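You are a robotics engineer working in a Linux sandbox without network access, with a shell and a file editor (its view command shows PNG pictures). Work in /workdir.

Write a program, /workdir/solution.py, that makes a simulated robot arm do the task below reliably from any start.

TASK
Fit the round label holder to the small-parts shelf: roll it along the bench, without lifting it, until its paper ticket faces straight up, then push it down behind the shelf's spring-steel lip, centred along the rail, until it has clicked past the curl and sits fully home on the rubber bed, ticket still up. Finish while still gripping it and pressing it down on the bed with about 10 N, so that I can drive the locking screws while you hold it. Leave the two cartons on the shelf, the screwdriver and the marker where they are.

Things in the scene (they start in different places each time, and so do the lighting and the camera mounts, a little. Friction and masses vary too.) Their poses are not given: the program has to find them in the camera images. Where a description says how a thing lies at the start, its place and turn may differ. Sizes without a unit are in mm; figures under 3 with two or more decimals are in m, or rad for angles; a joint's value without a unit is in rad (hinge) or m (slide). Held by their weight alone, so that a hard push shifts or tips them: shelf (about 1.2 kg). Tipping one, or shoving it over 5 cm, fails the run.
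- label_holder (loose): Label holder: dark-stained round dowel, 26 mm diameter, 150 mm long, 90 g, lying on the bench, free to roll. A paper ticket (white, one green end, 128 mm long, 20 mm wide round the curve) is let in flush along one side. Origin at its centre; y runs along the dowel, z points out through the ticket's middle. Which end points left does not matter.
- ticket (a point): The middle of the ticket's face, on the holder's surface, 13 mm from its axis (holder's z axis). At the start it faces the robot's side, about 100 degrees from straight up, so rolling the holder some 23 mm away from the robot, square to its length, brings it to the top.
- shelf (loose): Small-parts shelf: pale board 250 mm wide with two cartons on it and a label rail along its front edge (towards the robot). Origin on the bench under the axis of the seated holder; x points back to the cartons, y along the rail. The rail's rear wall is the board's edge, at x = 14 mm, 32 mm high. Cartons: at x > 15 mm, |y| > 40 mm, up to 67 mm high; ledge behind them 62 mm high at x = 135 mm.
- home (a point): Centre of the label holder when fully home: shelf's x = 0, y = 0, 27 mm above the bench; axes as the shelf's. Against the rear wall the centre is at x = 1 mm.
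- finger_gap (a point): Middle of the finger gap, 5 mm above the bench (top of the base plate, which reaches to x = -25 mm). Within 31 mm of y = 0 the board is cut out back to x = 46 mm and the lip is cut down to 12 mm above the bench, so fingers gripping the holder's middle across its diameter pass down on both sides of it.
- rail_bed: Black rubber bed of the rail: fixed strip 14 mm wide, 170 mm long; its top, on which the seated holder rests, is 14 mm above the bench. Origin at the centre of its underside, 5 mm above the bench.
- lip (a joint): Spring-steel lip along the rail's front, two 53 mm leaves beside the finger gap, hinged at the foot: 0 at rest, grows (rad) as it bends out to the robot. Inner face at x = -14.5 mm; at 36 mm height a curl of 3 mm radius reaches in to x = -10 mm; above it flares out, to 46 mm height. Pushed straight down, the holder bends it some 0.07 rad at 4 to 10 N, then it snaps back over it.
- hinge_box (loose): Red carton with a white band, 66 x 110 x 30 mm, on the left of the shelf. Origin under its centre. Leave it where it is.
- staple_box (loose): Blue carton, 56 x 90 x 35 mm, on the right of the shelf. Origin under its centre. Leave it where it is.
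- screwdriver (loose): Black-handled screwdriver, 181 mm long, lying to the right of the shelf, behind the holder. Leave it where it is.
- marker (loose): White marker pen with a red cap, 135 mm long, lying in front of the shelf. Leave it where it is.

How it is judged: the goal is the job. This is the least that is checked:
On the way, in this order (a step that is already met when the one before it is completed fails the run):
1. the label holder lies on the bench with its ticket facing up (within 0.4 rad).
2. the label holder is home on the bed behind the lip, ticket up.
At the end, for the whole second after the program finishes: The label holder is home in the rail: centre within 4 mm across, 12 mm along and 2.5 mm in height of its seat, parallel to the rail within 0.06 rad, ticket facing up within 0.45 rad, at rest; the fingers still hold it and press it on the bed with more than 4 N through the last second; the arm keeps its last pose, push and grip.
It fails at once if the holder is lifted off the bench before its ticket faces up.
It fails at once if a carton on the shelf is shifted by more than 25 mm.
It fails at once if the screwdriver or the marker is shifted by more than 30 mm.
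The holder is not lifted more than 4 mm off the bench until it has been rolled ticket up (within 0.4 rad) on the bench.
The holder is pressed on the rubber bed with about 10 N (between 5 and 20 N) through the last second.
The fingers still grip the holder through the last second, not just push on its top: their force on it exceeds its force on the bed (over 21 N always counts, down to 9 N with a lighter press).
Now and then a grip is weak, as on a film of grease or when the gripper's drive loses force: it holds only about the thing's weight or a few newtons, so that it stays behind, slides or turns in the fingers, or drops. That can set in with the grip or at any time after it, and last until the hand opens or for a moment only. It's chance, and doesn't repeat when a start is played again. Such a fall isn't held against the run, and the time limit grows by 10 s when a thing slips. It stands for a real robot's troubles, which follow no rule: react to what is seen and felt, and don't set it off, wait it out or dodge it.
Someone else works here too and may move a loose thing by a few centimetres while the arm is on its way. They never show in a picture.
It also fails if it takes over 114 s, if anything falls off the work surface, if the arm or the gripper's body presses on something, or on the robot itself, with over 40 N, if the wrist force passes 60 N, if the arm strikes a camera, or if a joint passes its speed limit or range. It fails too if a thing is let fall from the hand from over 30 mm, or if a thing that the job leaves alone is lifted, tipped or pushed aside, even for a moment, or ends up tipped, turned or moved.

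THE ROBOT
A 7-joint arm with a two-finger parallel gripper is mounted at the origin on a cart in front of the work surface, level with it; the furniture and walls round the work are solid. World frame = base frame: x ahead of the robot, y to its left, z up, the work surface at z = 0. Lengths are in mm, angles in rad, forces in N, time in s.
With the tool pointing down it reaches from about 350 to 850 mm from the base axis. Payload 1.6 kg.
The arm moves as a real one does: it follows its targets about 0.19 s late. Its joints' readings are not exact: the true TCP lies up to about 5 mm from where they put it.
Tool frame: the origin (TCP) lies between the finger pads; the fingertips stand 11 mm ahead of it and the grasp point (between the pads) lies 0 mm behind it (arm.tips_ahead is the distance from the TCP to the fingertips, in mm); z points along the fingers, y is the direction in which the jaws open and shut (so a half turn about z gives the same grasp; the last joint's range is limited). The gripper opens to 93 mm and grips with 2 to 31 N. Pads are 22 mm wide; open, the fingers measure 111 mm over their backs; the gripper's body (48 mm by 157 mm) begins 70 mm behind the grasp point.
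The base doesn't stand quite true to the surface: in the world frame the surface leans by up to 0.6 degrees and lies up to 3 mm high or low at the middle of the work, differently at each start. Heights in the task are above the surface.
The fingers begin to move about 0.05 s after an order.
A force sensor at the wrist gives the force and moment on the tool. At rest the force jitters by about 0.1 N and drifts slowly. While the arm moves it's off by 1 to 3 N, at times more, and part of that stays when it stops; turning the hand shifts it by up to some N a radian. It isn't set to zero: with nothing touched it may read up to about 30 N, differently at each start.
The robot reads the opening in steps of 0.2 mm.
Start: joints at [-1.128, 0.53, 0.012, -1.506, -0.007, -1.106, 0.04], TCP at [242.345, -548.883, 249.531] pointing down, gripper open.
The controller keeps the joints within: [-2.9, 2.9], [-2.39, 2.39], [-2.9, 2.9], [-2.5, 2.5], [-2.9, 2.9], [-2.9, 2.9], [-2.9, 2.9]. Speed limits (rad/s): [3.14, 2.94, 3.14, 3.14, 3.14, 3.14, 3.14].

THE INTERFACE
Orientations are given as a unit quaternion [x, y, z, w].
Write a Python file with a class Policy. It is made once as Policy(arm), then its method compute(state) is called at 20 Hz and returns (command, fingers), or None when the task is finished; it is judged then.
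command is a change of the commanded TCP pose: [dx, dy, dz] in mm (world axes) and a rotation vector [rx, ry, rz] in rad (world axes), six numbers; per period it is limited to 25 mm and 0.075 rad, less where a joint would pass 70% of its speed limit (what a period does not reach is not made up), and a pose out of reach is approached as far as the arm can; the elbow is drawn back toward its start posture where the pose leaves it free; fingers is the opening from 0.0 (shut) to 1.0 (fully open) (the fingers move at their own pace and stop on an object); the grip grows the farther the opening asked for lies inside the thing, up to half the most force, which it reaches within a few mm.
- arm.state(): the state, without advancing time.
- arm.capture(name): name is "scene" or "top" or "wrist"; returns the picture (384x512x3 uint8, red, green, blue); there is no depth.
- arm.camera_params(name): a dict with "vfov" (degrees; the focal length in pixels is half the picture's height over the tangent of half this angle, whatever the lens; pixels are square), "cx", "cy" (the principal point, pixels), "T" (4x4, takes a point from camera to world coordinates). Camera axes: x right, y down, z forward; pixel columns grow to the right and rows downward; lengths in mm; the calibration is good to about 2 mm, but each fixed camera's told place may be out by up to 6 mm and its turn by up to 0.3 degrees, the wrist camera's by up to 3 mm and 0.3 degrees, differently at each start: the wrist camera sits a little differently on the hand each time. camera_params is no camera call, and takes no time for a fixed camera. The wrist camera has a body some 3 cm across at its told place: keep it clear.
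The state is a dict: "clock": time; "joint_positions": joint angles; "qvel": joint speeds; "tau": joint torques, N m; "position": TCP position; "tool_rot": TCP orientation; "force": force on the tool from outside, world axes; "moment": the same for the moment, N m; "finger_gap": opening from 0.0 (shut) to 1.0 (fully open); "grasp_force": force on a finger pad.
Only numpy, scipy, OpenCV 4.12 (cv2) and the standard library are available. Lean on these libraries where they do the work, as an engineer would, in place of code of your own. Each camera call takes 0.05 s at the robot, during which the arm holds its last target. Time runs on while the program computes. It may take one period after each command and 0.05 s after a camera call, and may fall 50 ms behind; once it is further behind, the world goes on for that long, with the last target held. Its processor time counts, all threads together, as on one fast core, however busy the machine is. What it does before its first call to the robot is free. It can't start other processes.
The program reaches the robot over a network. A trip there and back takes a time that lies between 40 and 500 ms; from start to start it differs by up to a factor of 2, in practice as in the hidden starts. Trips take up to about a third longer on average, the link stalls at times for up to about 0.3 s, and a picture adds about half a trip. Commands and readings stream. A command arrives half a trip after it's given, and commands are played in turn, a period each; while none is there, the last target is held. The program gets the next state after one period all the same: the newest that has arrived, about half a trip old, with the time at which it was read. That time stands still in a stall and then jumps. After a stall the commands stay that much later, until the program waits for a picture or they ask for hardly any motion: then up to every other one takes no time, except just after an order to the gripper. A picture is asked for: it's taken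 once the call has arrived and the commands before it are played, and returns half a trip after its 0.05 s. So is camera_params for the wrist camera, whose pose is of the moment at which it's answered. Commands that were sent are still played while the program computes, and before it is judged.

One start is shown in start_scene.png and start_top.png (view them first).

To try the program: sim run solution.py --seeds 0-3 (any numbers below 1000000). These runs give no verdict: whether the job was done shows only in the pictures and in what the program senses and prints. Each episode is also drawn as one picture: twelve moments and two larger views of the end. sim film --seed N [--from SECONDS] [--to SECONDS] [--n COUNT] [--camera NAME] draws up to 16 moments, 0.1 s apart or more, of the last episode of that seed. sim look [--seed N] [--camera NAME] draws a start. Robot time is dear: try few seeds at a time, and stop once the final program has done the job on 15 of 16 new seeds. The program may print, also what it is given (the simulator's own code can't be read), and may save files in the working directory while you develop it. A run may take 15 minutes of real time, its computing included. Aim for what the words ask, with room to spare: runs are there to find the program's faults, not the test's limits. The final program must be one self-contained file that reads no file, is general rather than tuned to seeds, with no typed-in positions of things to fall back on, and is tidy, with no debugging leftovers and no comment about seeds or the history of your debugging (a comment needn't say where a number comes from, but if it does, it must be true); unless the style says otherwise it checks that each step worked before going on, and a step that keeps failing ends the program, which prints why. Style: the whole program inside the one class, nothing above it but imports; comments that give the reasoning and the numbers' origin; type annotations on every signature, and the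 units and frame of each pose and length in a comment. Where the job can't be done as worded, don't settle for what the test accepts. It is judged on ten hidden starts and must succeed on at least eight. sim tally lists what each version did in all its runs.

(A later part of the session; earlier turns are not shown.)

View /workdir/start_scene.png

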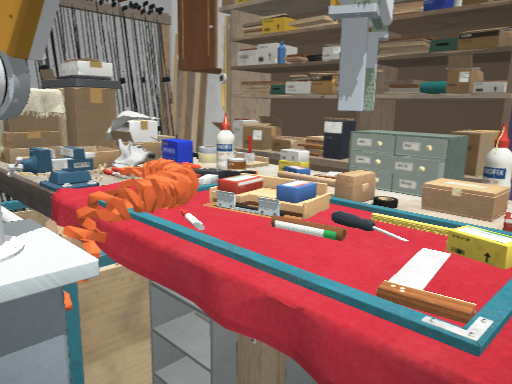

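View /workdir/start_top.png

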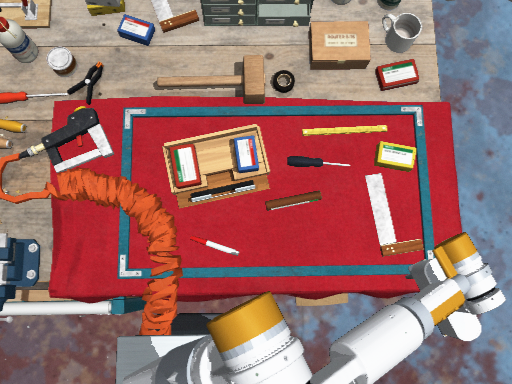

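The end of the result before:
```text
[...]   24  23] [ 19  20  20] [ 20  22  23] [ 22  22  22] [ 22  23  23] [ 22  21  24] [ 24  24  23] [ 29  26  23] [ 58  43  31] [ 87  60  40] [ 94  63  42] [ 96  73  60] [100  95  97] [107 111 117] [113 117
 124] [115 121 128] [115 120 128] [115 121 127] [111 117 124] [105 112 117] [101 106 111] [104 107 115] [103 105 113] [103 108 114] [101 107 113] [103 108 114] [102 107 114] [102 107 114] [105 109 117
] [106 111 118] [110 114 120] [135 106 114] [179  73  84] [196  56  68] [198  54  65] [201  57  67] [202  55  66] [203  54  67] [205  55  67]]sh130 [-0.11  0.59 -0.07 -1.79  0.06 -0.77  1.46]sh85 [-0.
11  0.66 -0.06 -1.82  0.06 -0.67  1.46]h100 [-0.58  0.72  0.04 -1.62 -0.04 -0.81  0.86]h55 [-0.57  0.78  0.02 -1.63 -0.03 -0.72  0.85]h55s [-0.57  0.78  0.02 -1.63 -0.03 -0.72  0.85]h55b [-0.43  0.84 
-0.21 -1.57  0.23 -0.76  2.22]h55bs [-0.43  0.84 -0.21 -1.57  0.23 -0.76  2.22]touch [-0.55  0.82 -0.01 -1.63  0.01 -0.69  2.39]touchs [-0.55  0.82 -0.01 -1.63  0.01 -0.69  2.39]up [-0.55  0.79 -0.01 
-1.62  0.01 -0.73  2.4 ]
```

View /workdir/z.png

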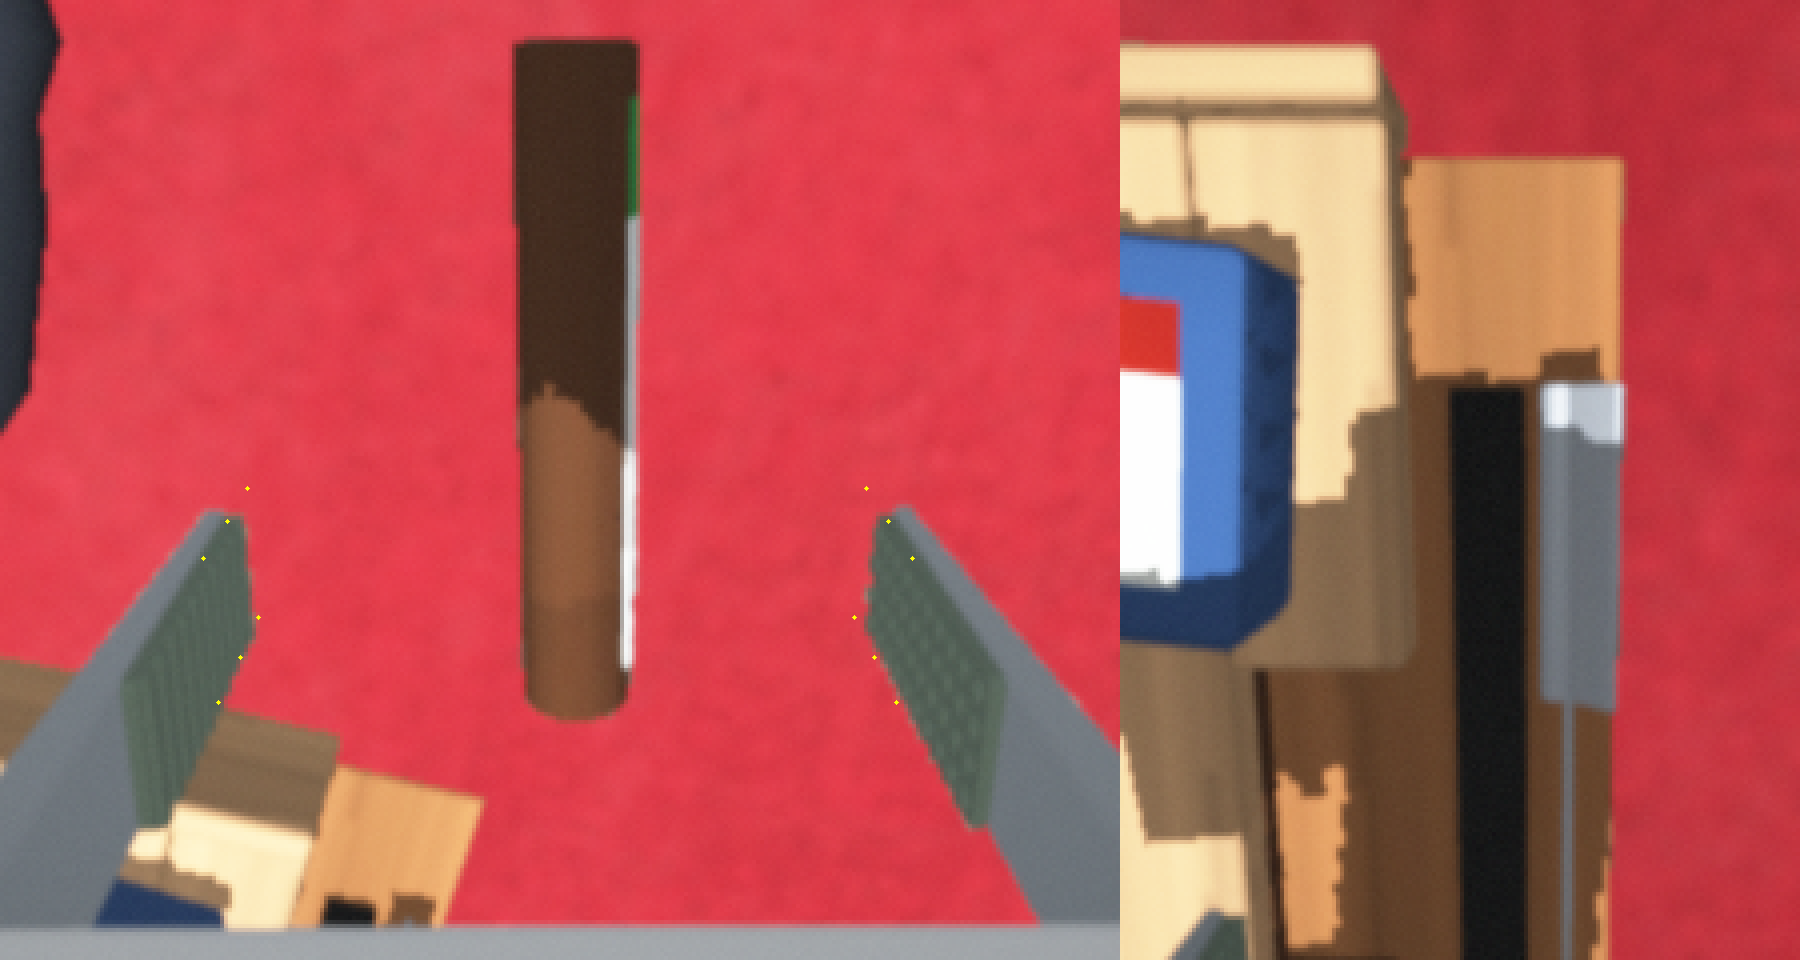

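```bash
cd /workdir; cat > t2.py <<'E'
import cv2,numpy as np,pickle,glob
from scipy.ndimage import map_coordinates as mc, gaussian_filter1d as g1
from scipy.optimize import minimize_scalar
log,pics=pickle.load(open('d/p1.pkl','rb'))
P={p[0]:p[1] for p in pics}
for i,f in enumerate(sorted(glob.glob('d/p0*'))): P['s%d'%i]=pickle.load(open(f,'rb'))[0]['wrist'][0]
def edge(im,a,b,w=5):
    a,b=np.array(a,float),np.array(b,float);d=(b-a)/np.linalg.norm(b-a);n=np.array([-d[1],d[0]]);t=np.arange(-w,w,.1);o=[]
    for u in np.linspace(0,1,60):
        q=a+u*(b-a)+t[:,None]*n
        g=sum(g1(mc(im[...,c].astype(float),q.T[::-1],order=1),7,order=1)**2 for c in range(3)); o.append(q[g.argmax()])
    return np.array(o)
for n,a,b in [('h55',(60,342),(460,342)),('s0',(60,342),(460,342)),('h55b',(60,342),(460,342)),('sh130',(491,5),(466,265)),('sh130',(28,50),(78,300)),('s1',(238,115),(184,245))]:
    e=(edge(P[n],a,b)-[256.6,196])/276
    def r(k):
        q=e*(1+k*(e**2).sum(1))[:,None];q=q-q.mean(0);v=np.linalg.svd(q)[2][1];return np.abs(q@v).mean()*276
    m=minimize_scalar(r,bounds=(-.3,.3));print(n,round(m.x,3),round(m.fun,2),round(r(0),2))
cv2.imwrite('z.png',np.vstack([cv2.resize(P[n][225:330,130:400,::-1],None,fx=5,fy=5,interpolation=cv2.INTER_CUBIC) for n in('s0','s1')]))
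E
python3 t2.py
```

View /workdir/z.png

```text
h55 0.004 0.26 0.27
s0 0.004 0.36 0.37
h55b -0.0 0.11 0.11
sh130 -0.083 0.99 1.96
sh130 -0.003 0.08 0.09
s1 0.001 0.05 0.05
```

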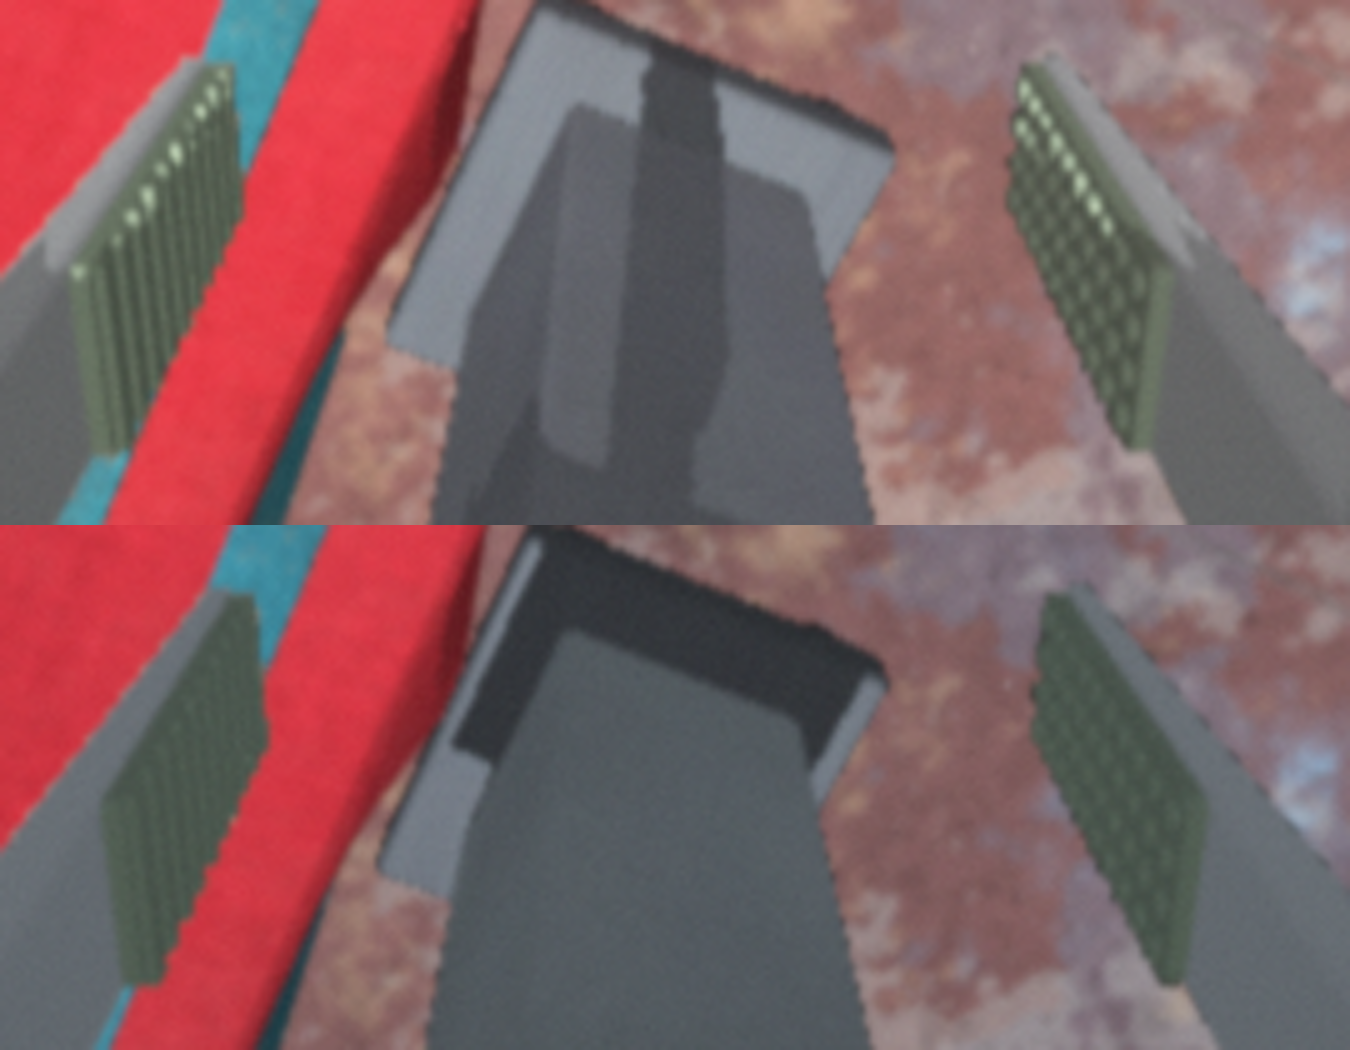

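```bash
cd /workdir; cat > solution.py <<'E'
from collections import deque
from collections.abc import Generator, Sequence
from types import SimpleNamespace
from typing import Any

import cv2
import numpy as np
from scipy.ndimage import gaussian_filter1d
from scipy.optimize import least_squares
from scipy.spatial.transform import Rotation


class Policy:
    """Roll the label holder ticket up, click it into the rail and hold it there with 10 N.

    Units are mm, rad, N and s. A "pose" is a 4x4 matrix, in the world frame unless said
    otherwise. A "place" is a pose as six numbers: x, y, z, then yaw, pitch and roll about
    the thing's own z, x and y. The holder's roll is thus its ticket's angle from straight
    up, and it grows as the holder rolls away from the robot.

    The steps are generators that yield one command a period. A step whose check fails
    raises StepFailed; the job then frees the hand, finds the holder anew and goes on.
    """

    class StepFailed(Exception):
        """A step's check did not pass; the text says why."""

    # From the task's description.
    PERIOD = 0.05           # s
    FULL_GAP = 93.0         # mm between the pads, fully open
    RADIUS = 13.0           # mm, holder
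    HALF_LENGTH = 75.0      # mm, holder
    TICKET_END = 64.0       # mm along the holder's y
    TICKET_ARC = 10 / 13    # rad, half of the ticket's 20 mm round the curve
    HOME_Z = 27.0           # mm, shelf frame: axis of the seated holder
    PRESS = 10.0            # N on the bed

    # Holder's axis in the shelf frame, mm, worked out from the description.
    SEAT_X = 0.3            # it lies free between the curl (0.2) and the rear wall (1.0)
    PERCH = (2.8, 0.0, 38.6)  # lying loose on the curl and the wall's edge
    HOVER_Z = 66.0          # its underside 7 mm above the 46 mm lip
    CARRY_Z = 88.0          # its underside 8 mm above the 67 mm cartons
    STAND_OFF_X = -58.0     # from here it hides neither the bed nor the plate's edge

    # Chosen.
    GRIP_RISE = 3.0         # mm of TCP above the axis: tips clear the bench by 5, the cut lip by 7
    GRIP_GAP = 42.0         # mm, jaws before a grip: 8 spare a side, and within the finger gap
    ROLL_GAP = 60.0         # mm, jaws for rolling: two tips far apart keep the holder square
    STROKE = 1.0            # rad of roll a stroke: 13 mm of the fingertips' 20 mm or so
    TICKET_TOL = 0.12       # rad, a third of what the task allows
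    LOOK_RISE = 45.0        # mm of TCP above the axis, from where both ends are in the picture
    ATTEMPTS = 5

    # Measured by pressing on the holder: 16 N for 2.7 mm of command.
    STIFFNESS = 6.0         # N/mm

    # Colour classes, as channels of a view's mask.
    CLOTH, WOOD, PAPER, BLACK, DOWEL, DULL, VIVID = range(7)

    # Plans for the coarse search: (class, weight, x from, x to, y from, y to), mm in the
    # thing's frame. The weights add up to 1, the score of a perfect match.
    HOLDER_PLAN = ((DOWEL, 0.4, -11, 11, -50, 50),
                   (DOWEL, 0.1, -11, 11, 52, 73), (DOWEL, 0.1, -11, 11, -73, -52),
                   (CLOTH, 0.12, 17, 26, -75, 75), (CLOTH, 0.12, -26, -17, -75, 75),
                   (CLOTH, 0.08, -13, 13, 79, 92), (CLOTH, 0.08, -13, 13, -92, -79))
    SHELF_PLAN = ((BLACK, 0.3, -5, 6, -83, 83), (WOOD, 0.15, 12, 100, -28, 28),
                  (WOOD, 0.1, -22, 8, 92, 122), (WOOD, 0.1, -22, 8, -122, -92),
                  (CLOTH, 0.15, -38, -28, -125, 125),
                  (CLOTH, 0.1, -22, 8, 129, 145), (CLOTH, 0.1, -22, 8, -145, -129))

    def __init__(self, arm: Any) -> None:
        self.arm = arm
        self.state = arm.state()
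        self.recent = deque([self.state], maxlen=6)  # the last 0.3 s of states
        self.target = self._tool()                   # commanded TCP pose
        self.park = self._tool()                     # TCP pose that leaves the top view free
        self.gap = self.FULL_GAP                     # mm, ordered opening
        # Wrist camera's pose in the tool frame; _calibrate corrects it.
        self.lens = arm.camera_params("wrist")
        self.mount = np.linalg.inv(self._tool()) @ self.lens["T"]
        self.calibrated = False
        self.holder: np.ndarray | None = None        # place where it was last seen lying
        self.shelf: np.ndarray | None = None         # place
        self.held: np.ndarray | None = None          # holder's pose in the tool frame
        self.in_rail = False                         # the rail would carry it if let go
        self.tare = np.zeros(3)                      # N, world axes: reading with no contact
        self.steps = self._job()

    def compute(self, state: dict) -> tuple[np.ndarray, float] | None:
        self.state = state
        self.recent.append(state)
        command = next(self.steps, None)
        return None if command is None else (command, self.gap / self.FULL_GAP)

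    # ------------------------------------------------------------------ the job

    def _job(self) -> Generator:
        for attempt in range(1, self.ATTEMPTS + 1):
            try:
                if self.holder is None:
                    yield from self._survey()
                else:
                    yield from self._recover()
                if self.in_rail:
                    yield from self._grip()
                else:
                    yield from self._roll_ticket_up()
                    yield from self._grip()
                    yield from self._carry()
                yield from self._push_home()
                yield from self._press()
                return
            except self.StepFailed as why:
                print(f"Attempt {attempt} failed at {self.state['clock']:.0f} s: {why}.")
        print("Stopping: the holder is not fitted, for the reasons above.")

    def _survey(self) -> Generator:
        """Find the shelf and the holder roughly, with the top camera."""
        if np.linalg.norm(self.target[:3, 3] - self.park[:3, 3]) > 5:  # mm
            yield from self._rise_to(self.CARRY_Z)
            yield from self._move(self.park)
        lens = self.arm.camera_params("top")
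        view = self._view(self.arm.capture("top"), lens, lens["T"])
        # Search 450 mm each way (the cloth's half width) from where the camera points.
        eye, ray = view.pose[:3, 3], view.pose[:3, 2]
        middle = eye + ray * (self.RADIUS - eye[2]) / ray[2]
        shelf = self._search_shelf(view, middle, 450)
        holder = self._search(view, self.HOLDER_PLAN, middle, 450, 0.0, np.pi / 2)
        if shelf is None or holder is None:
            raise self.StepFailed(f"the top camera sees no {'shelf' if shelf is None else 'holder'}")
        self.shelf, self.holder = shelf, holder
        self.holder[5] = np.nan  # too few pixels to tell the ticket's angle

    def _roll_ticket_up(self) -> Generator:
        """Roll by strokes, looking after each; end over the holder, ready to grip it."""
        for _ in range(8):  # a whole turn takes seven strokes
            if abs(self.holder[5]) < self.TICKET_TOL:
                view = yield from self._look_at_holder(self.GRIP_GAP, 0.0, 0.0)
            else:
                # For rolling, the camera is 81 mm beyond the TCP, so a ticket that may
                # face the robot is seen only with the hand drawn back.
                back = 0.0 if self.holder[5] > -1.1 else 105.0
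                view = yield from self._look_at_holder(self.ROLL_GAP, np.pi / 2, back)
            if not abs(self.holder[5]) < self.TICKET_TOL:
                turn = self._free_turn(view)
                yield from self._stroke(turn / np.ceil(abs(turn) / self.STROKE))
            elif self.gap == self.GRIP_GAP:
                return
        raise self.StepFailed("rolling does not bring the ticket up")

    def _look_at_holder(self, gap: float, twist: float, back: float) -> Generator:
        """Measure the holder on the bench from close above it, and return the view.

        The jaws are `gap` mm open; the hand is `twist` rad about the vertical from its
        gripping attitude and `back` mm towards the robot.
        """
        self.gap = gap
        for _ in range(4):
            over = self._level(self.holder) @ self._pose([-back, 0, self.LOOK_RISE, twist])
            yield from self._travel(self._hand(over))
            view = yield from self._look()
            self._calibrate(view)
            seen = self._search(view, self.HOLDER_PLAN, self.holder[:3], 90, 0.0, np.pi / 2)
            if seen is not None:
                seen = self._fit_holder(view, seen, [9, 9, 3, 0.2, 0.002])
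            if seen is None:
                yield from self._survey()
                continue
            # Someone may have moved it: past 20 mm, the view was too far off to rely on.
            moved = np.linalg.norm(seen[:2] - self.holder[:2]) > 20
            self.holder = seen
            if not moved:
                return view
        raise self.StepFailed("the wrist camera cannot place the holder")

    def _free_turn(self, view: SimpleNamespace) -> float:
        """The roll (rad) that brings the ticket up over bare cloth, the short way if it can."""
        # A ticket that is out of sight comes into it within a stroke or two.
        short = self.STROKE if np.isnan(self.holder[5]) else -self.holder[5]
        for turn in (short, short - np.copysign(2 * np.pi, short)):
            # The bench it would sweep, mm in its levelled frame. The holder and the
            # fingers hide some of that, so only wood, which is the shelf, blocks the way.
            ahead = np.sign(turn) * max(self.RADIUS * (1 + abs(turn)), 2 * self.RADIUS)
            edge = np.linspace([ahead, -75, -self.RADIUS], [ahead, 75, -self.RADIUS], 30)
            pixels = self._project(view, self._level(self.holder), edge)
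            if self._sample(view.masks[self.WOOD], pixels[None]).mean() < 0.1:
                return turn
        raise self.StepFailed("there is no room to roll the holder")

    def _stroke(self, turn: float) -> Generator:
        """Roll the holder by `turn` rad under both fingertips, pressing it on the bench."""
        run = self.RADIUS * turn  # mm that its axis moves; the tips move twice as far
        top = self.RADIUS + self.arm.tips_ahead  # mm of TCP above the axis at contact
        frame = self._level(self.holder)
        # Starting half a run behind keeps the contact centred on the tips. Feel for the
        # holder from 3 mm above, in case its height was seen wrong.
        yield from self._move(self._hand(frame @ self._pose([-run / 2, 0, top + 10, np.pi / 2])))
        yield from self._move(self._shifted([0, 0, -7]))
        yield from self._settle()
        self.tare = self._force()
        if not (yield from self._touch(8.0, 5.0)):
            yield from self._move(self._shifted([0, 0, 20]))
            return
        yield from self._move(self._shifted(2 * run * frame[:3, 0]), 25)
        # Stop, then unload slowly, so that it isn't left rolling.
        yield from self._wait(0.4)
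        yield from self._move(self._shifted([0, 0, 2.5]), 6)
        self.holder[:3] += run * frame[:3, 0]
        self.holder[5] = (self.holder[5] + turn + np.pi) % (2 * np.pi) - np.pi

    def _grip(self) -> Generator:
        """Grip the holder's middle across its diameter, where it was just seen."""
        # In the rail it can't be rolled, but the tips have room to tilt by 0.3 rad with
        # the ticket, which comes up as the hand straightens.
        tilt = np.clip(self.holder[5], -0.3, 0.3) if self.in_rail else 0.0
        frame = self._level(self.holder) @ self._pose([0, 0, 0, 0, 0, tilt])
        yield from self._move(self._hand(frame @ self._pose([0, 0, 32])))  # tips 8 mm above it
        yield from self._move(self._hand(frame @ self._pose([0, 0, self.GRIP_RISE])), 60)
        yield from self._settle()
        self.tare = self._force()
        self.gap = 0.0
        for _ in range(50):  # 2.5 s covers the slowest link and the jaws' travel
            yield from self._wait(self.PERIOD)
            if all(self._is_firm(state) for state in self.recent):
                self.held = np.linalg.inv(self.target) @ frame
                return
        raise self.StepFailed("the fingers got no firm grip on the holder")

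    def _carry(self) -> Generator:
        """Bring the holder over the rail, by way of the bench in front of the shelf.

        Should it drop there, it can be picked up again. The holder and the shelf are
        measured in the same picture, so the camera's errors drop out of their offset.
        """
        yield from self._rise_to(self.CARRY_Z + self.GRIP_RISE)
        for _ in range(4):
            yield from self._move(self._over_rail(self.STAND_OFF_X, self.CARRY_Z), 220)
            view = yield from self._look()
            self._measure_hold(view)
            seen = self._search_shelf(view, self.shelf[:3] + [0, 0, self.RADIUS], 90)
            seen = None if seen is None else self._fit_shelf(view, seen, 5.0)
            if seen is None:
                raise self.StepFailed("the wrist camera cannot place the shelf")
            moved = np.linalg.norm(seen[:2] - self.shelf[:2]) > 20  # mm, as for the holder
            self.shelf = seen
            if moved:
                continue
            yield from self._move(self._over_rail(self.SEAT_X, self.HOVER_Z))
            # From here only the base plate shows: enough to refine all but the height.
            seen = self._fit_shelf((yield from self._look()), self.shelf, 0.05)
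            if seen is not None and np.linalg.norm(seen[:2] - self.shelf[:2]) < 3:  # mm
                self.shelf = seen
                self.tare = self._force()
                return
        raise self.StepFailed("the shelf is not where it was a moment before")

    def _measure_hold(self, view: SimpleNamespace) -> None:
        """Update the holder's pose in the hand from a view of it against the cloth."""
        expected = self._place(self.target @ self.held)
        seen = self._fit_holder(view, expected, [3, 3, 4, 0.02, 0.1])
        if seen is None:
            raise self.StepFailed("the holder is not seen in the fingers")
        # 5 mm down is near the pads' end; 0.07 rad dips an end by 5 of the 7 mm over the lip.
        if expected[2] - seen[2] > 5 or abs(seen[4]) > 0.07 or not abs(seen[5]) < 0.3:
            raise self.StepFailed("the holder has slid or turned in the fingers")
        self.held = np.linalg.inv(self.target) @ self._level(seen)

    def _push_home(self) -> Generator:
        """Push the holder down past the curl until the bed stops it."""
        # Its axis meets the curl at about 45 mm (shelf frame), so be slow below 50.
        yield from self._move(self._over_rail(self.SEAT_X, min(self._height(self.target), 50)), 50)
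        self.in_rail = True
        while self._height(self.target) > self.HOME_Z + 3:
            yield self._command(self._shifted([0, 0, -6 * self.PERIOD]))  # 6 mm/s
            # The lip takes 10 N at most; twice that, above it, is something else.
            if self._load() > 20 and self._height(self._tool()) > self.PERCH[2]:
                self.in_rail = False
                raise self.StepFailed("the holder jams on top of the rail")
        yield from self._wait(0.6)
        yield from self._settle()
        # Feel down to 4 mm below home; sliding fingers would meet the cut lip at 7.
        if not (yield from self._touch(self._height(self.target) - self.HOME_Z + 4, self.PRESS)):
            raise self.StepFailed("the fingers slide on the holder instead of seating it")

    def _press(self) -> Generator:
        """Trim the push until it stays at 10 N with the arm still, and check the seat."""
        across = self._level(self.shelf)[:3, 0]
        yield from self._wait(1.2)  # the link's delay and most of the force's slow rise
        for _ in range(8):
            before = self._force() - self.tare
            view = self._wrist_view()
            yield from self._wait(0.4)
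            force = self._force() - self.tare
            if not self._is_firm(self.state) or self._height(self._tool()) < self.HOME_Z - 5:
                raise self.StepFailed("the grip gives way under the push")
            if abs(force[2] - self.PRESS) < 1.2 and abs(force[2] - before[2]) < 1.0:
                seen = self._find_in_rail(view)
                # 5 mm tells home from lying on the curl, 11.6 mm higher.
                if seen is None or seen[2] - self.shelf[2] > self.HOME_Z + 5 or abs(seen[5]) > 0.3:
                    raise self.StepFailed("the holder is not seen home with its ticket up")
                print(f"Holder home, ticket {seen[5]:+.2f} rad from up, held down with {force[2]:.1f} N.")
                return
            # Give way sideways too, so that the bed takes the push and not the wall.
            step = across * np.clip(0.5 * force @ across / self.STIFFNESS, -0.4, 0.4)
            step[2] = (force[2] - self.PRESS) / self.STIFFNESS
            yield from self._move(self._shifted(step), 6)
            yield from self._wait(1.2)
        raise self.StepFailed("the push does not settle at 10 N")

    def _recover(self) -> Generator:
        """Let go where the holder is supported, back off, and see if it is in the rail."""
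        carrying = self.held is not None and not self.in_rail and self._is_between(self.state)
        self.held = None
        if carrying:
            # Back to where it lay, feeling the last 10 mm as it may have slid down.
            down = self._hand(self._level(self.holder) @ self._pose([0, 0, self.GRIP_RISE + 10]))
            yield from self._rise_to(self.CARRY_Z + self.GRIP_RISE)
            yield from self._travel(down)
            yield from self._settle()
            self.tare = self._force()
            yield from self._touch(10.0, 1.0)
        self.gap = self.GRIP_GAP
        yield from self._wait(0.5)
        self.in_rail = False
        if np.linalg.norm(self.target[:2, 3] - self.shelf[:2]) < -self.STAND_OFF_X - 10:
            height = self.PERCH[2] + self.LOOK_RISE  # mm, TCP in the shelf frame
            yield from self._rise_to(height)
            yield from self._move(self._hand(self._level(self.shelf) @ self._pose([0, 0, height])))
            seen = self._find_in_rail((yield from self._look()))
            if seen is not None:
                self.holder, self.in_rail = seen, True
                return
        if np.linalg.norm(self.target[:2, 3] - self.holder[:2]) > 40:  # mm: lost on the way
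            yield from self._survey()

    # ------------------------------------------------------------------ motion and touch

    def _command(self, pose: np.ndarray) -> np.ndarray:
        """The command that takes the TCP's target to `pose`; notices a lost holder."""
        if self.held is not None and not self._is_between(self.state):
            raise self.StepFailed("the holder has left the fingers")
        turn = Rotation.from_matrix(pose[:3, :3] @ self.target[:3, :3].T).as_rotvec()
        command = np.r_[pose[:3, 3] - self.target[:3, 3], turn]
        self.target = pose
        return command

    def _move(self, goal: np.ndarray, speed: float = 350.0) -> Generator:
        """Take the TCP straight to the pose `goal`, at up to `speed` mm/s."""
        start = self.target
        shift = goal[:3, 3] - start[:3, 3]
        turn = Rotation.from_matrix(goal[:3, :3] @ start[:3, :3].T).as_rotvec()
        length, angle = np.linalg.norm(shift), np.linalg.norm(turn)
        # A half cosine, held to 1.2 rad/s (commands are clipped at 1.5) and to gentle
        # accelerations of 800 mm/s2 and 5 rad/s2.
        duration = max(np.pi / 2 * max(length / speed, angle / 1.2),
                       np.pi * np.sqrt(max(length / 800, angle / 5) / 2))
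        for phase in np.linspace(0, np.pi, int(duration / self.PERIOD) + 2)[1:]:
            share = (1 - np.cos(phase)) / 2
            pose = np.eye(4)
            pose[:3, :3] = Rotation.from_rotvec(share * turn).as_matrix() @ start[:3, :3]
            pose[:3, 3] = start[:3, 3] + share * shift
            yield self._command(pose)

    def _travel(self, goal: np.ndarray) -> Generator:
        """Move to the TCP pose `goal`; if coming from above the cartons, stay there till over it."""
        if self.target[2, 3] > self.CARRY_Z:
            over = goal.copy()
            over[2, 3] = self.CARRY_Z + self.GRIP_RISE
            yield from self._move(over)
        yield from self._move(goal, 150)

    def _rise_to(self, height: float) -> Generator:
        """Raise the TCP to at least `height` mm (world)."""
        yield from self._move(self._shifted([0, 0, max(height - self.target[2, 3], 0)]), 150)

    def _wait(self, seconds: float) -> Generator:
        for _ in range(round(seconds / self.PERIOD)):
            yield self._command(self.target)

    def _settle(self) -> Generator:
        """Wait, 3 s at most, until the readings show the arm at rest at its target."""
        for _ in range(60):
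            yield from self._wait(self.PERIOD)
            old, new = self.recent[-4:][0] if False else self.recent[max(-4, -len(self.recent))], self.state
            # At rest it reads about 0.5 mm off its target. A stalled clock proves nothing.
            near = np.linalg.norm(new["position"] - self.target[:3, 3]) < 2.0
            drift = np.linalg.norm(new["position"] - old["position"])
            if near and drift < 1.5 * (new["clock"] - old["clock"]):  # mm/s
                return

    def _touch(self, depth: float, force: float) -> Generator:
        """Feel up to `depth` mm down; on contact, push with about `force` N and return True."""
        floor = self.target[2, 3] - depth
        # The force is known up to a second late, so 2 mm/s overshoots by some 12 N. The
        # extra 1.2 s lets the readings catch up with the last command.
        for _ in range(round((depth / 2 + 1.2) / self.PERIOD)):
            load = self._load()
            if load > max(1.5, 0.3 * force):  # 1.5 N is above the error of a creeping arm
                height = self.state["position"][2] - self.sag + (load - force) / self.STIFFNESS
                yield self._command(self._shifted([0, 0, height - self.target[2, 3]]))
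                return True
            yield self._command(self._shifted([0, 0, max(-2 * self.PERIOD, floor - self.target[2, 3])]))
        return False

    sag = 0.0

    def _force(self) -> np.ndarray:
        """Wrist force averaged over 0.3 s: N, world axes, not tared."""
        return np.mean([state["force"] for state in self.recent], axis=0)

    def _load(self) -> float:
        """The newest upward contact force on the tool, N."""
        return self.state["force"][2] - self.tare[2]

    def _is_between(self, state: dict) -> bool:
        """Whether the jaws stand at the holder's diameter, give or take 4 mm."""
        return abs(state["finger_gap"] * self.FULL_GAP - 2 * self.RADIUS) < 4

    def _is_firm(self, state: dict) -> bool:
        """Whether they also squeeze it with most of the 15.5 N that shutting them gives."""
        return self._is_between(state) and state["grasp_force"] > 11

    # ------------------------------------------------------------------ frames

    @staticmethod
    def _pose(place: Sequence[float]) -> np.ndarray:
        """The pose of a place; numbers left off its end are zero."""
        place = np.r_[place, np.zeros(6 - len(place))]
        pose = np.eye(4)
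        pose[:3, :3] = Rotation.from_euler("ZXY", place[3:]).as_matrix()
        pose[:3, 3] = place[:3]
        return pose

    @staticmethod
    def _place(pose: np.ndarray) -> np.ndarray:
        """The place of a pose."""
        return np.r_[pose[:3, 3], Rotation.from_matrix(pose[:3, :3]).as_euler("ZXY")]

    def _level(self, place: np.ndarray) -> np.ndarray:
        """The pose of a place without its pitch and roll."""
        return self._pose(place[:4])

    def _hand(self, frame: np.ndarray) -> np.ndarray:
        """The TCP pose at the pose `frame`: down its z, jaws along its x, camera at its -y."""
        return frame @ self._pose([0, 0, 0, -np.pi / 2, np.pi])

    def _tool(self) -> np.ndarray:
        """The TCP pose as last read."""
        pose = self._pose(self.state["position"])
        pose[:3, :3] = Rotation.from_quat(self.state["tool_rot"]).as_matrix()
        return pose

    def _shifted(self, shift: Sequence[float]) -> np.ndarray:
        """The TCP's target pose moved by `shift` (mm, world axes)."""
        return self._pose(shift) @ self.target

    def _over_rail(self, x: float, z: float) -> np.ndarray:
        """The TCP pose that holds the holder along the rail at (x, 0, z), mm in the shelf frame."""
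        return self._level(self.shelf) @ self._pose([x, 0, z]) @ np.linalg.inv(self.held)

    def _height(self, tool: np.ndarray) -> float:
        """The held holder's z (mm, shelf frame) for the TCP pose `tool`, if it has not slid."""
        return (tool @ self.held)[2, 3] - self.shelf[2]

    # ------------------------------------------------------------------ vision

    def _look(self) -> Generator:
        """Come to rest, touching nothing, and return a wrist view."""
        yield from self._settle()
        view = self._wrist_view()
        # Commands are changes, so counting them from the read pose cancels the arm's sag.
        self.target = self._tool()
        return view

    def _wrist_view(self) -> SimpleNamespace:
        picture = self.arm.capture("wrist")
        self.state = self.arm.state()
        return self._view(picture, self.lens, self._tool() @ self.mount)

    @staticmethod
    def _view(picture: np.ndarray, lens: dict, pose: np.ndarray) -> SimpleNamespace:
        """A picture with its colour classes, camera matrix (pixels) and camera pose."""
        # The hand throws hard shadows, so the classes go mostly by hue and saturation.
        # Sampled in OpenCV's HSV: cloth (178, 207), holder and plate (12, 165), board
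        # (17, 108); the bed's value is 20 to 35, the shaded ticket's about 165.
        hue, sat, val = cv2.split(cv2.cvtColor(picture, cv2.COLOR_RGB2HSV))
        black = (val < 65) & (np.ptp(picture, axis=2) < 14)
        cloth = ((hue > 168) | (hue < 3)) & (sat > 130) & ~black
        wood = (hue > 4) & (hue < 27) & (sat > 60) & ~black
        paper = ((sat < 55) & (val > 85)) | ((hue > 45) & (hue < 85) & (sat > 100) & ~black)
        masks = np.float32([cloth, wood, paper, black, wood | paper, sat < 115, sat >= 115])
        focal = picture.shape[0] / 2 / np.tan(np.radians(lens["vfov"]) / 2)
        matrix = np.array([[focal, 0, lens["cx"]], [0, focal, lens["cy"]], [0, 0, 1]])
        return SimpleNamespace(rgb=np.float32(picture), masks=masks, matrix=matrix, pose=pose)

    @staticmethod
    def _project(view: SimpleNamespace, frame: np.ndarray, points: np.ndarray) -> np.ndarray:
        """The pixels (column, row) of `points`, given in mm in the frame of the pose `frame`."""
        to_camera = np.linalg.solve(view.pose, frame)
        rays = (points @ to_camera[:3, :3].T + to_camera[:3, 3]) @ view.matrix.T
        return rays[..., :2] / rays[..., 2:]

    @staticmethod
    def _sample(image: np.ndarray, pixels: np.ndarray) -> np.ndarray:
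        """The image at a 2-D array of pixels (column, row); zero outside it."""
        return cv2.remap(image, np.ascontiguousarray(pixels, np.float32), None, cv2.INTER_LINEAR)

    def _search(self, view: SimpleNamespace, plan: tuple, middle: np.ndarray, reach: float,
                yaw: float, swing: float) -> np.ndarray | None:
        """The level place that best matches `plan`, or None if none is good.

        It lies at the height of `middle` (mm, world), within `reach` mm of it each way
        and within `swing` rad of `yaw`.
        """
        cell = 3.0  # mm, about a pixel of the top camera
        half = int(np.abs(np.array(plan)[:, 2:]).max() / cell) + 2
        span = int(reach / cell)
        ticks = cell * np.arange(-span - half, span + half + 1)
        grid = np.stack(np.meshgrid(ticks, ticks, [0.0], indexing="ij"), axis=-1)[:, :, 0]
        pixels = self._project(view, self._pose(middle), grid)
        classes = sorted({row[0] for row in plan})
        flat = np.dstack([self._sample(view.masks[c], pixels) for c in classes])
        best, place = 0.7, None
        for angle in yaw + np.arange(-swing, swing, 0.06):  # rad: 2 mm out at the holder's ends
            local = grid[span:-span, span:-span] @ self._pose([0, 0, 0, angle])[:3, :3]
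            x, y = local[..., 0], local[..., 1]
            template = np.zeros(x.shape + (len(classes),), np.float32)
            for colour, weight, x0, x1, y0, y1 in plan:
                inside = (x >= x0) & (x <= x1) & (y >= y0) & (y <= y1)
                template[inside, classes.index(colour)] = weight / inside.sum()
            _, score, _, (j, i) = cv2.minMaxLoc(cv2.matchTemplate(flat, template, cv2.TM_CCORR))
            if score > best:
                best, place = score, np.r_[middle + grid[i + half, j + half], angle, 0, 0]
        self.dbg = best
        return place

    def _search_shelf(self, view: SimpleNamespace, middle: np.ndarray,
                      reach: float) -> np.ndarray | None:
        """The shelf's rough place, within `reach` mm of `middle` (mm, world, at the bed's top)."""
        # Its rail faces the robot, so 0.7 rad each way is ample.
        place = self._search(view, self.SHELF_PLAN, middle, reach, 0.0, 0.7)
        return None if place is None else place - [0, 0, self.RADIUS, 0, 0, 0]

    def _match_edge(self, view: SimpleNamespace, frame: np.ndarray, edge: tuple,
                    reach: float) -> tuple[np.ndarray, float]:
        """Look for a model edge within `reach` pixels of where the pose `frame` puts it.

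        An edge is (one end, other end, outward direction, class inside, class outside),
        in mm in that frame. Returns a row for each match (model point, pixel found, unit
        normal in the picture) and the share of the edge that was found.
        """
        first, last, outward, inside, outside = edge
        points = np.linspace(first, last, max(5, int(np.linalg.norm(np.subtract(last, first)) / 5)))
        pixels = self._project(view, frame, points)
        along = pixels[-1] - pixels[0]
        normal = np.array([along[1], -along[0]]) / np.linalg.norm(along)
        normal *= np.sign(normal @ (self._project(view, frame, points[0] + outward) - pixels[0]))
        # Profiles across the edge in steps of 0.1 pixel. Edges blur over 2 pixels each
        # way, so the classes are read that far off, and the steepest change lies between.
        offsets = np.arange(-reach - 2, reach + 2.05, 0.1)
        lines = pixels[:, None] + offsets[:, None] * normal
        slope = gaussian_filter1d(self._sample(view.rgb, lines), 6, axis=1, order=1)
        fits = ((self._sample(view.masks[inside], lines)[:, :-40] > 0.5)
                & (self._sample(view.masks[outside], lines)[:, 40:] > 0.5))
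        strength = np.linalg.norm(slope, axis=2)[:, 20:-20] * fits
        found = pixels + offsets[20 + strength.argmax(axis=1), None] * normal
        good = fits.any(axis=1)
        return np.c_[points, found, np.tile(normal, (len(points), 1))][good], good.mean()

    def _fit(self, view: SimpleNamespace, edges: list, guess: np.ndarray,
             spread: Sequence[float], reach: float) -> tuple[np.ndarray, np.ndarray]:
        """The place that lays `edges` on the picture, and the share found of each edge.

        `spread` (mm, rad) is how far each number of the place `guess` may be out, and
        `reach` how many pixels that may come to.
        """
        def misfit(change: np.ndarray, matches: np.ndarray) -> np.ndarray:
            pixels = self._project(view, self._pose(guess + change * spread), matches[:, :3])
            return np.r_[((pixels - matches[:, 3:5]) * matches[:, 5:]).sum(axis=1), 0.5 * change]

        change = np.zeros(6)
        for window in (reach, reach / 2, 1.5):
            frame = self._pose(guess + change * spread)
            rows, shares = zip(*(self._match_edge(view, frame, edge, window) for edge in edges))
            change = least_squares(misfit, change, args=(np.vstack(rows),), loss="soft_l1",
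                                   f_scale=0.5, max_nfev=15).x
        return guess + change * spread, np.array(shares)

    def _calibrate(self, view: SimpleNamespace) -> None:
        """Correct the wrist camera's told place, once, by where it sees the open fingers."""
        if self.calibrated:
            return
        tip, edges = self.arm.tips_ahead, []
        for side in (-1, 1):
            # Each pad's tip, mm in the tool frame; in the pictures it is about 20 wide.
            y = side * self.state["finger_gap"] * self.FULL_GAP / 2
            edges += [([-7, y, tip], [7, y, tip], [0, -side, 0], self.DULL, self.VIVID),
                      ([10, y + side, tip], [10, y + 3 * side, tip], [1, 0, 0], self.DULL, self.VIVID)]
        in_tool = SimpleNamespace(**{**vars(view), "pose": self.mount})
        error, shares = self._fit(in_tool, edges, np.zeros(6), [3, 3, 3, 1e-4, 1e-4, 1e-4], 10)
        if shares.min() > 0.5:
            self.mount = self._pose(-error[:3]) @ self.mount
            view.pose = self._tool() @ self.mount
            self.calibrated = True

    def _fit_shelf(self, view: SimpleNamespace, guess: np.ndarray,
                   spread_z: float) -> np.ndarray | None:
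        """The shelf's place, or None; the place `guess` may be `spread_z` mm out in height."""
        # Edges in mm in the shelf frame. From in front, the plate's outline is its foot.
        in_front = np.linalg.solve(self._level(guess), view.pose)[0, 3] < -25
        z = 0 if in_front else 5
        edges = []
        for side in (-1, 1):
            edges += [([-25, 95 * side, z], [-25, 120 * side, z], [-1, 0, 0], self.WOOD, self.CLOTH),
                      ([-22, 125 * side, 5], [8, 125 * side, 5], [0, side, 0], self.WOOD, self.CLOTH)]
        if in_front:
            edges += [([-3, 85 * side, 14], [5, 85 * side, 14], [0, side, 0], self.BLACK, self.WOOD)
                      for side in (-1, 1)]
            edges += [([7, -80, 14], [7, 80, 14], [1, 0, 0], self.BLACK, self.WOOD),
                      ([-25, -90, z], [-25, 90, z], [-1, 0, 0], self.WOOD, self.CLOTH)]
        spread_yaw = 0.1 if in_front else 0.002
        place, shares = self._fit(view, edges, guess, [9, 9, spread_z, spread_yaw, 1e-3, 1e-4], 8)
        # The plate's right corner, under the camera, is never hidden.
        return place if shares[:2].min() > 0.5 else None

    def _fit_holder(self, view: SimpleNamespace, guess: np.ndarray,
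                    spread: Sequence[float]) -> np.ndarray | None:
        """The holder's place from its outline on the cloth, or None; `guess`, `spread` as in _fit."""
        guess = np.r_[guess[:5], 0.0]
        eye = np.linalg.solve(self._pose(guess), view.pose)[:3, 3]  # mm, holder frame
        facing = np.arctan2(eye[0], eye[2])
        grazing = np.arccos(self.RADIUS / np.hypot(eye[0], eye[2]))
        sides, ends = [], []
        for side in (-1, 1):
            angle, y = facing + side * grazing, side * self.HALF_LENGTH
            sides.append((self._skin(angle, -70), self._skin(angle, 70),
                          self._skin(angle, 0) / self.RADIUS, self.DOWEL, self.CLOTH))
            # Where an end face shows, its far rim is the outline.
            rim = facing + np.pi * (side * eye[1] > self.HALF_LENGTH)
            ends.append((self._skin(rim - 0.25, y), self._skin(rim + 0.25, y),
                         [0, side, 0], self.DOWEL, self.CLOTH))
        place, shares = self._fit(view, sides + ends, guess, [*spread, 1e-4], 10)
        if shares[:2].max() < 0.3 or shares[2:].max() < 0.5:
            return None
        place[5] = self._ticket_angle(view, place)
        return place

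    def _find_in_rail(self, view: SimpleNamespace) -> np.ndarray | None:
        """The holder's place if it is home or lies on the curl, else None.

        Brown on brown it has no outline, so this goes by the ticket, whose size tells
        the height.
        """
        arc, end = self.TICKET_ARC, self.TICKET_END
        edges = []
        for side in (-1, 1):
            edges += [(self._skin(side * arc, 4 - end), self._skin(side * arc, end - 4),
                       [side * np.cos(arc), 0, -np.sin(arc)], self.PAPER, self.WOOD),
                      (self._skin(-0.25, side * end), self._skin(0.25, side * end),
                       [0, side, 0], self.PAPER, self.WOOD)]
        for rest in ((self.SEAT_X, 0.0, self.HOME_Z), self.PERCH):
            guess = self._place(self._level(self.shelf) @ self._pose(rest))
            guess[5] = self._ticket_angle(view, guess)
            if np.isnan(guess[5]):
                continue
            place, shares = self._fit(view, edges, guess, [0.05, 9, 6, 0.01, 1e-3, 0.3], 12)
            # The fingers may hide half of it; 5.8 mm is half way between the two rests.
            if shares[[0, 2]].max() > 0.3 and shares[1] > 0.5 and abs(place[2] - guess[2]) < 5.8:
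                return place
        return None

    def _ticket_angle(self, view: SimpleNamespace, place: np.ndarray) -> float:
        """The roll (rad) that best explains the paper seen on a holder at `place`; NaN if none is."""
        frame = self._pose(place[:5])
        eye = np.linalg.solve(frame, view.pose)[:3, 3]  # mm, holder frame
        # Lines along the visible side, evenly spaced in the picture. The median along
        # each leaves out the fingers; only the half at -y is never hidden in the hand.
        angles = np.arctan2(eye[0], eye[2]) + np.arcsin(np.linspace(-0.93, 0.93, 120))
        skin = np.array([np.linspace(self._skin(a, -58), self._skin(a, -5), 25) for a in angles])
        paper = np.median(self._sample(view.masks[self.PAPER], self._project(view, frame, skin)), axis=1)
        if paper.sum() < 2:
            return np.nan
        rolls = np.arange(-np.pi, np.pi, 0.01)
        scores = (np.cos(rolls[:, None] - angles) > np.cos(self.TICKET_ARC)) @ (paper - 0.5)
        return float(rolls[scores > scores.max() - 0.25].mean())

    def _skin(self, angle: float, y: float) -> np.ndarray:
        """The point on the holder's surface `angle` rad round from its z, at `y` (mm, holder frame)."""
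        return np.array([self.RADIUS * np.sin(angle), y, self.RADIUS * np.cos(angle)])
E
python3 - <<'E'
s=open('/workdir/solution.py').read()
s=s.replace("self.recent[-4:][0] if False else self.recent[max(-4, -len(self.recent))]","self.recent[-4]").replace("deque([self.state], maxlen=6) ","deque([self.state] * 6, 6)    ")
# spreads in the thing's levelled frame
s=s.replace('''        def misfit(change: np.ndarray, matches: np.ndarray) -> np.ndarray:
            pixels = self._project(view, self._pose(guess + change * spread), matches[:, :3])''','''        scale = np.diag(np.array(spread, float))
        scale[:3] = self._level(guess)[:3, :3] @ scale[:3]

        def misfit(change: np.ndarray, matches: np.ndarray) -> np.ndarray:
            pixels = self._project(view, self._pose(guess + change * spread), matches[:, :3])''').replace("guess + change * spread","guess + scale @ change")
s=s.replace("""`spread` (mm, rad) is how far each number of the place `guess` may be out, and
        `reach` how many pixels that may come to.""","""`spread` is how far the place `guess` may be out (mm along its own levelled axes,
        then rad), and `reach` how many pixels that may come to.""")
open('/workdir/solution.py','w').write(s)
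E
cat > wrap.txt <<'E'

import pickle as _pk, time as _t
np.set_printoptions(precision=3,suppress=True,linewidth=170)
_B=Policy
class Policy(_B):
    def __init__(s,arm):
        s.log=[];s.pics=[];s.name='d/r%d.pkl'%(_t.time()*1e4%1e9);print(s.name);super().__init__(arm)
    def P(s,*a): print('%.1f'%s.state['clock'],*a)
    def compute(s,st):
        s.log.append((dict(st),s.target[:3,3].copy(),s.gap/93))
        r=None
        try:
            r=super().compute(st); r=s.hook(r); return r
        finally:
            if r is None or len(s.log)%400==0: _pk.dump((s.log,s.pics),open(s.name,'wb'))
    def hook(s,r): return r
    def _view(s,im,lens,pose):
        s.pics.append(('%.1f'%s.state['clock'],im,{**lens,'T':pose},s.state,s.shelf,s.holder)); return _B._view(im,lens,pose)
    def _fit(s,v,e,g,*a):
        r=super()._fit(v,e,g,*a); import sys; s.P(' ',sys._getframe(1).f_code.co_name,r[0],'d',(r[0]-g)[:3].round(1),r[1].round(1)); return r
    def _search(s,*a):
        r=super()._search(*a)
        if r is None or getattr(s,'dbg',1)<.9: s.P('  search',r,getattr(s,'dbg',''))
        return r
    def _ticket_angle(s,*a):
        r=super()._ticket_angle(*a); s.P('  ticket %.2f'%r); return r
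    def _touch(s,d,f):
        r=yield from super()._touch(d,f)
        z=s.state['position'][2]
        s.P('touch',r,'load %.1f'%s._load(),'dz %.2f'%(s._height(s._tool())-27 if s.held is not None else z-24-s.holder[2])); return r
    def _wrist_view(s):
        if s.in_rail and s.held is not None: s.P('press',(s._force()-s.tare)@s._level(s.shelf)[:3,:3],'at',np.linalg.solve(s._level(s.shelf),s._tool()@s.held)[:3,3],'grip %.1f'%s.state['grasp_force'])
        return super()._wrist_view()
E
cat solution.py wrap.txt > dbg.py; sim run dbg.py --seeds 0
```

```text
seed 0: ran (50.38 s, 1.62 s of it while the program computed)
  peaks (forces smoothed over 0.04 s; joint_speed as a share of its limit): {'wrist_N': 16.51, 'joint_speed': 0.31}
  printed:
    d/r876881068.pkl
    6.4   _calibrate [-1.253  0.473 -4.25  -0.     0.    -0.   ] d [-1.3  0.5 -4.2] [1. 1. 1. 1.]
    6.4   _fit_holder [ 504.051 -342.901    7.841    0.19     0.      -0.   ] d [ 1.8  0.  -5.2] [1. 1. 1. 1.]
    6.4   ticket -1.65
    8.8 touch True load 1.8 dz 3.35
    13.8   _fit_holder [ 514.178 -340.466    8.238    0.198    0.      -0.   ] d [-0.4  0.4  0.4] [0.9 1.  1.  1. ]
    13.8   ticket -0.79
    16.3 touch True load 1.6 dz 2.99
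    22.1   _fit_holder [ 527.733 -343.901    8.398    0.187    0.001    0.   ] d [ 0.5 -5.4  0.2] [1. 1. 1. 1.]
    22.1   ticket -0.07
    30.6   _fit_holder [489.618 -99.932  87.019  -0.099   0.002  -0.   ] d [ 0.1  0.2 -0.9] [0.7 0.7 1.  0. ]
    30.6   ticket -0.08
    30.6   search [ 544.257 -105.903   13.      -0.1      0.       0.   ] 0.7201104164123535
    30.6   _fit_shelf [ 543.775 -105.999   -3.005   -0.098    0.002   -0.   ] d [-0.5 -0.1 -3. ] [1.  1.  0.2 0.2 1.  1.  1.  0.7]
    33.5   _fit_shelf [ 543.217 -105.556   -3.005   -0.098    0.002   -0.   ] d [-0.6  0.4  0. ] [1. 1. 0. 0.]
    41.1 touch True load 4.5 dz -1.03
    42.3 press [-5.725  2.013 15.12 ] at [ 0.701  0.024 25.86 ] grip 15.5
    44.9 press [-2.457  0.872  7.262] at [ 0.667  0.034 25.922] grip 15.5
    47.5 press [-3.133  1.416 11.051] at [ 0.677  0.027 25.895] grip 15.5
    48.6   ticket -0.04
    48.6   _find_in_rail [ 543.413 -106.63    26.598   -0.098    0.      -0.04 ] d [-0.1 -1.   2.6] [0.6 1.  0.9 0. ]
    Holder home, ticket -0.04 rad from up, held down with 10.8 N.
seed 0 drawn, picture: /workdir/pics/film_4_0.png
1 run
```

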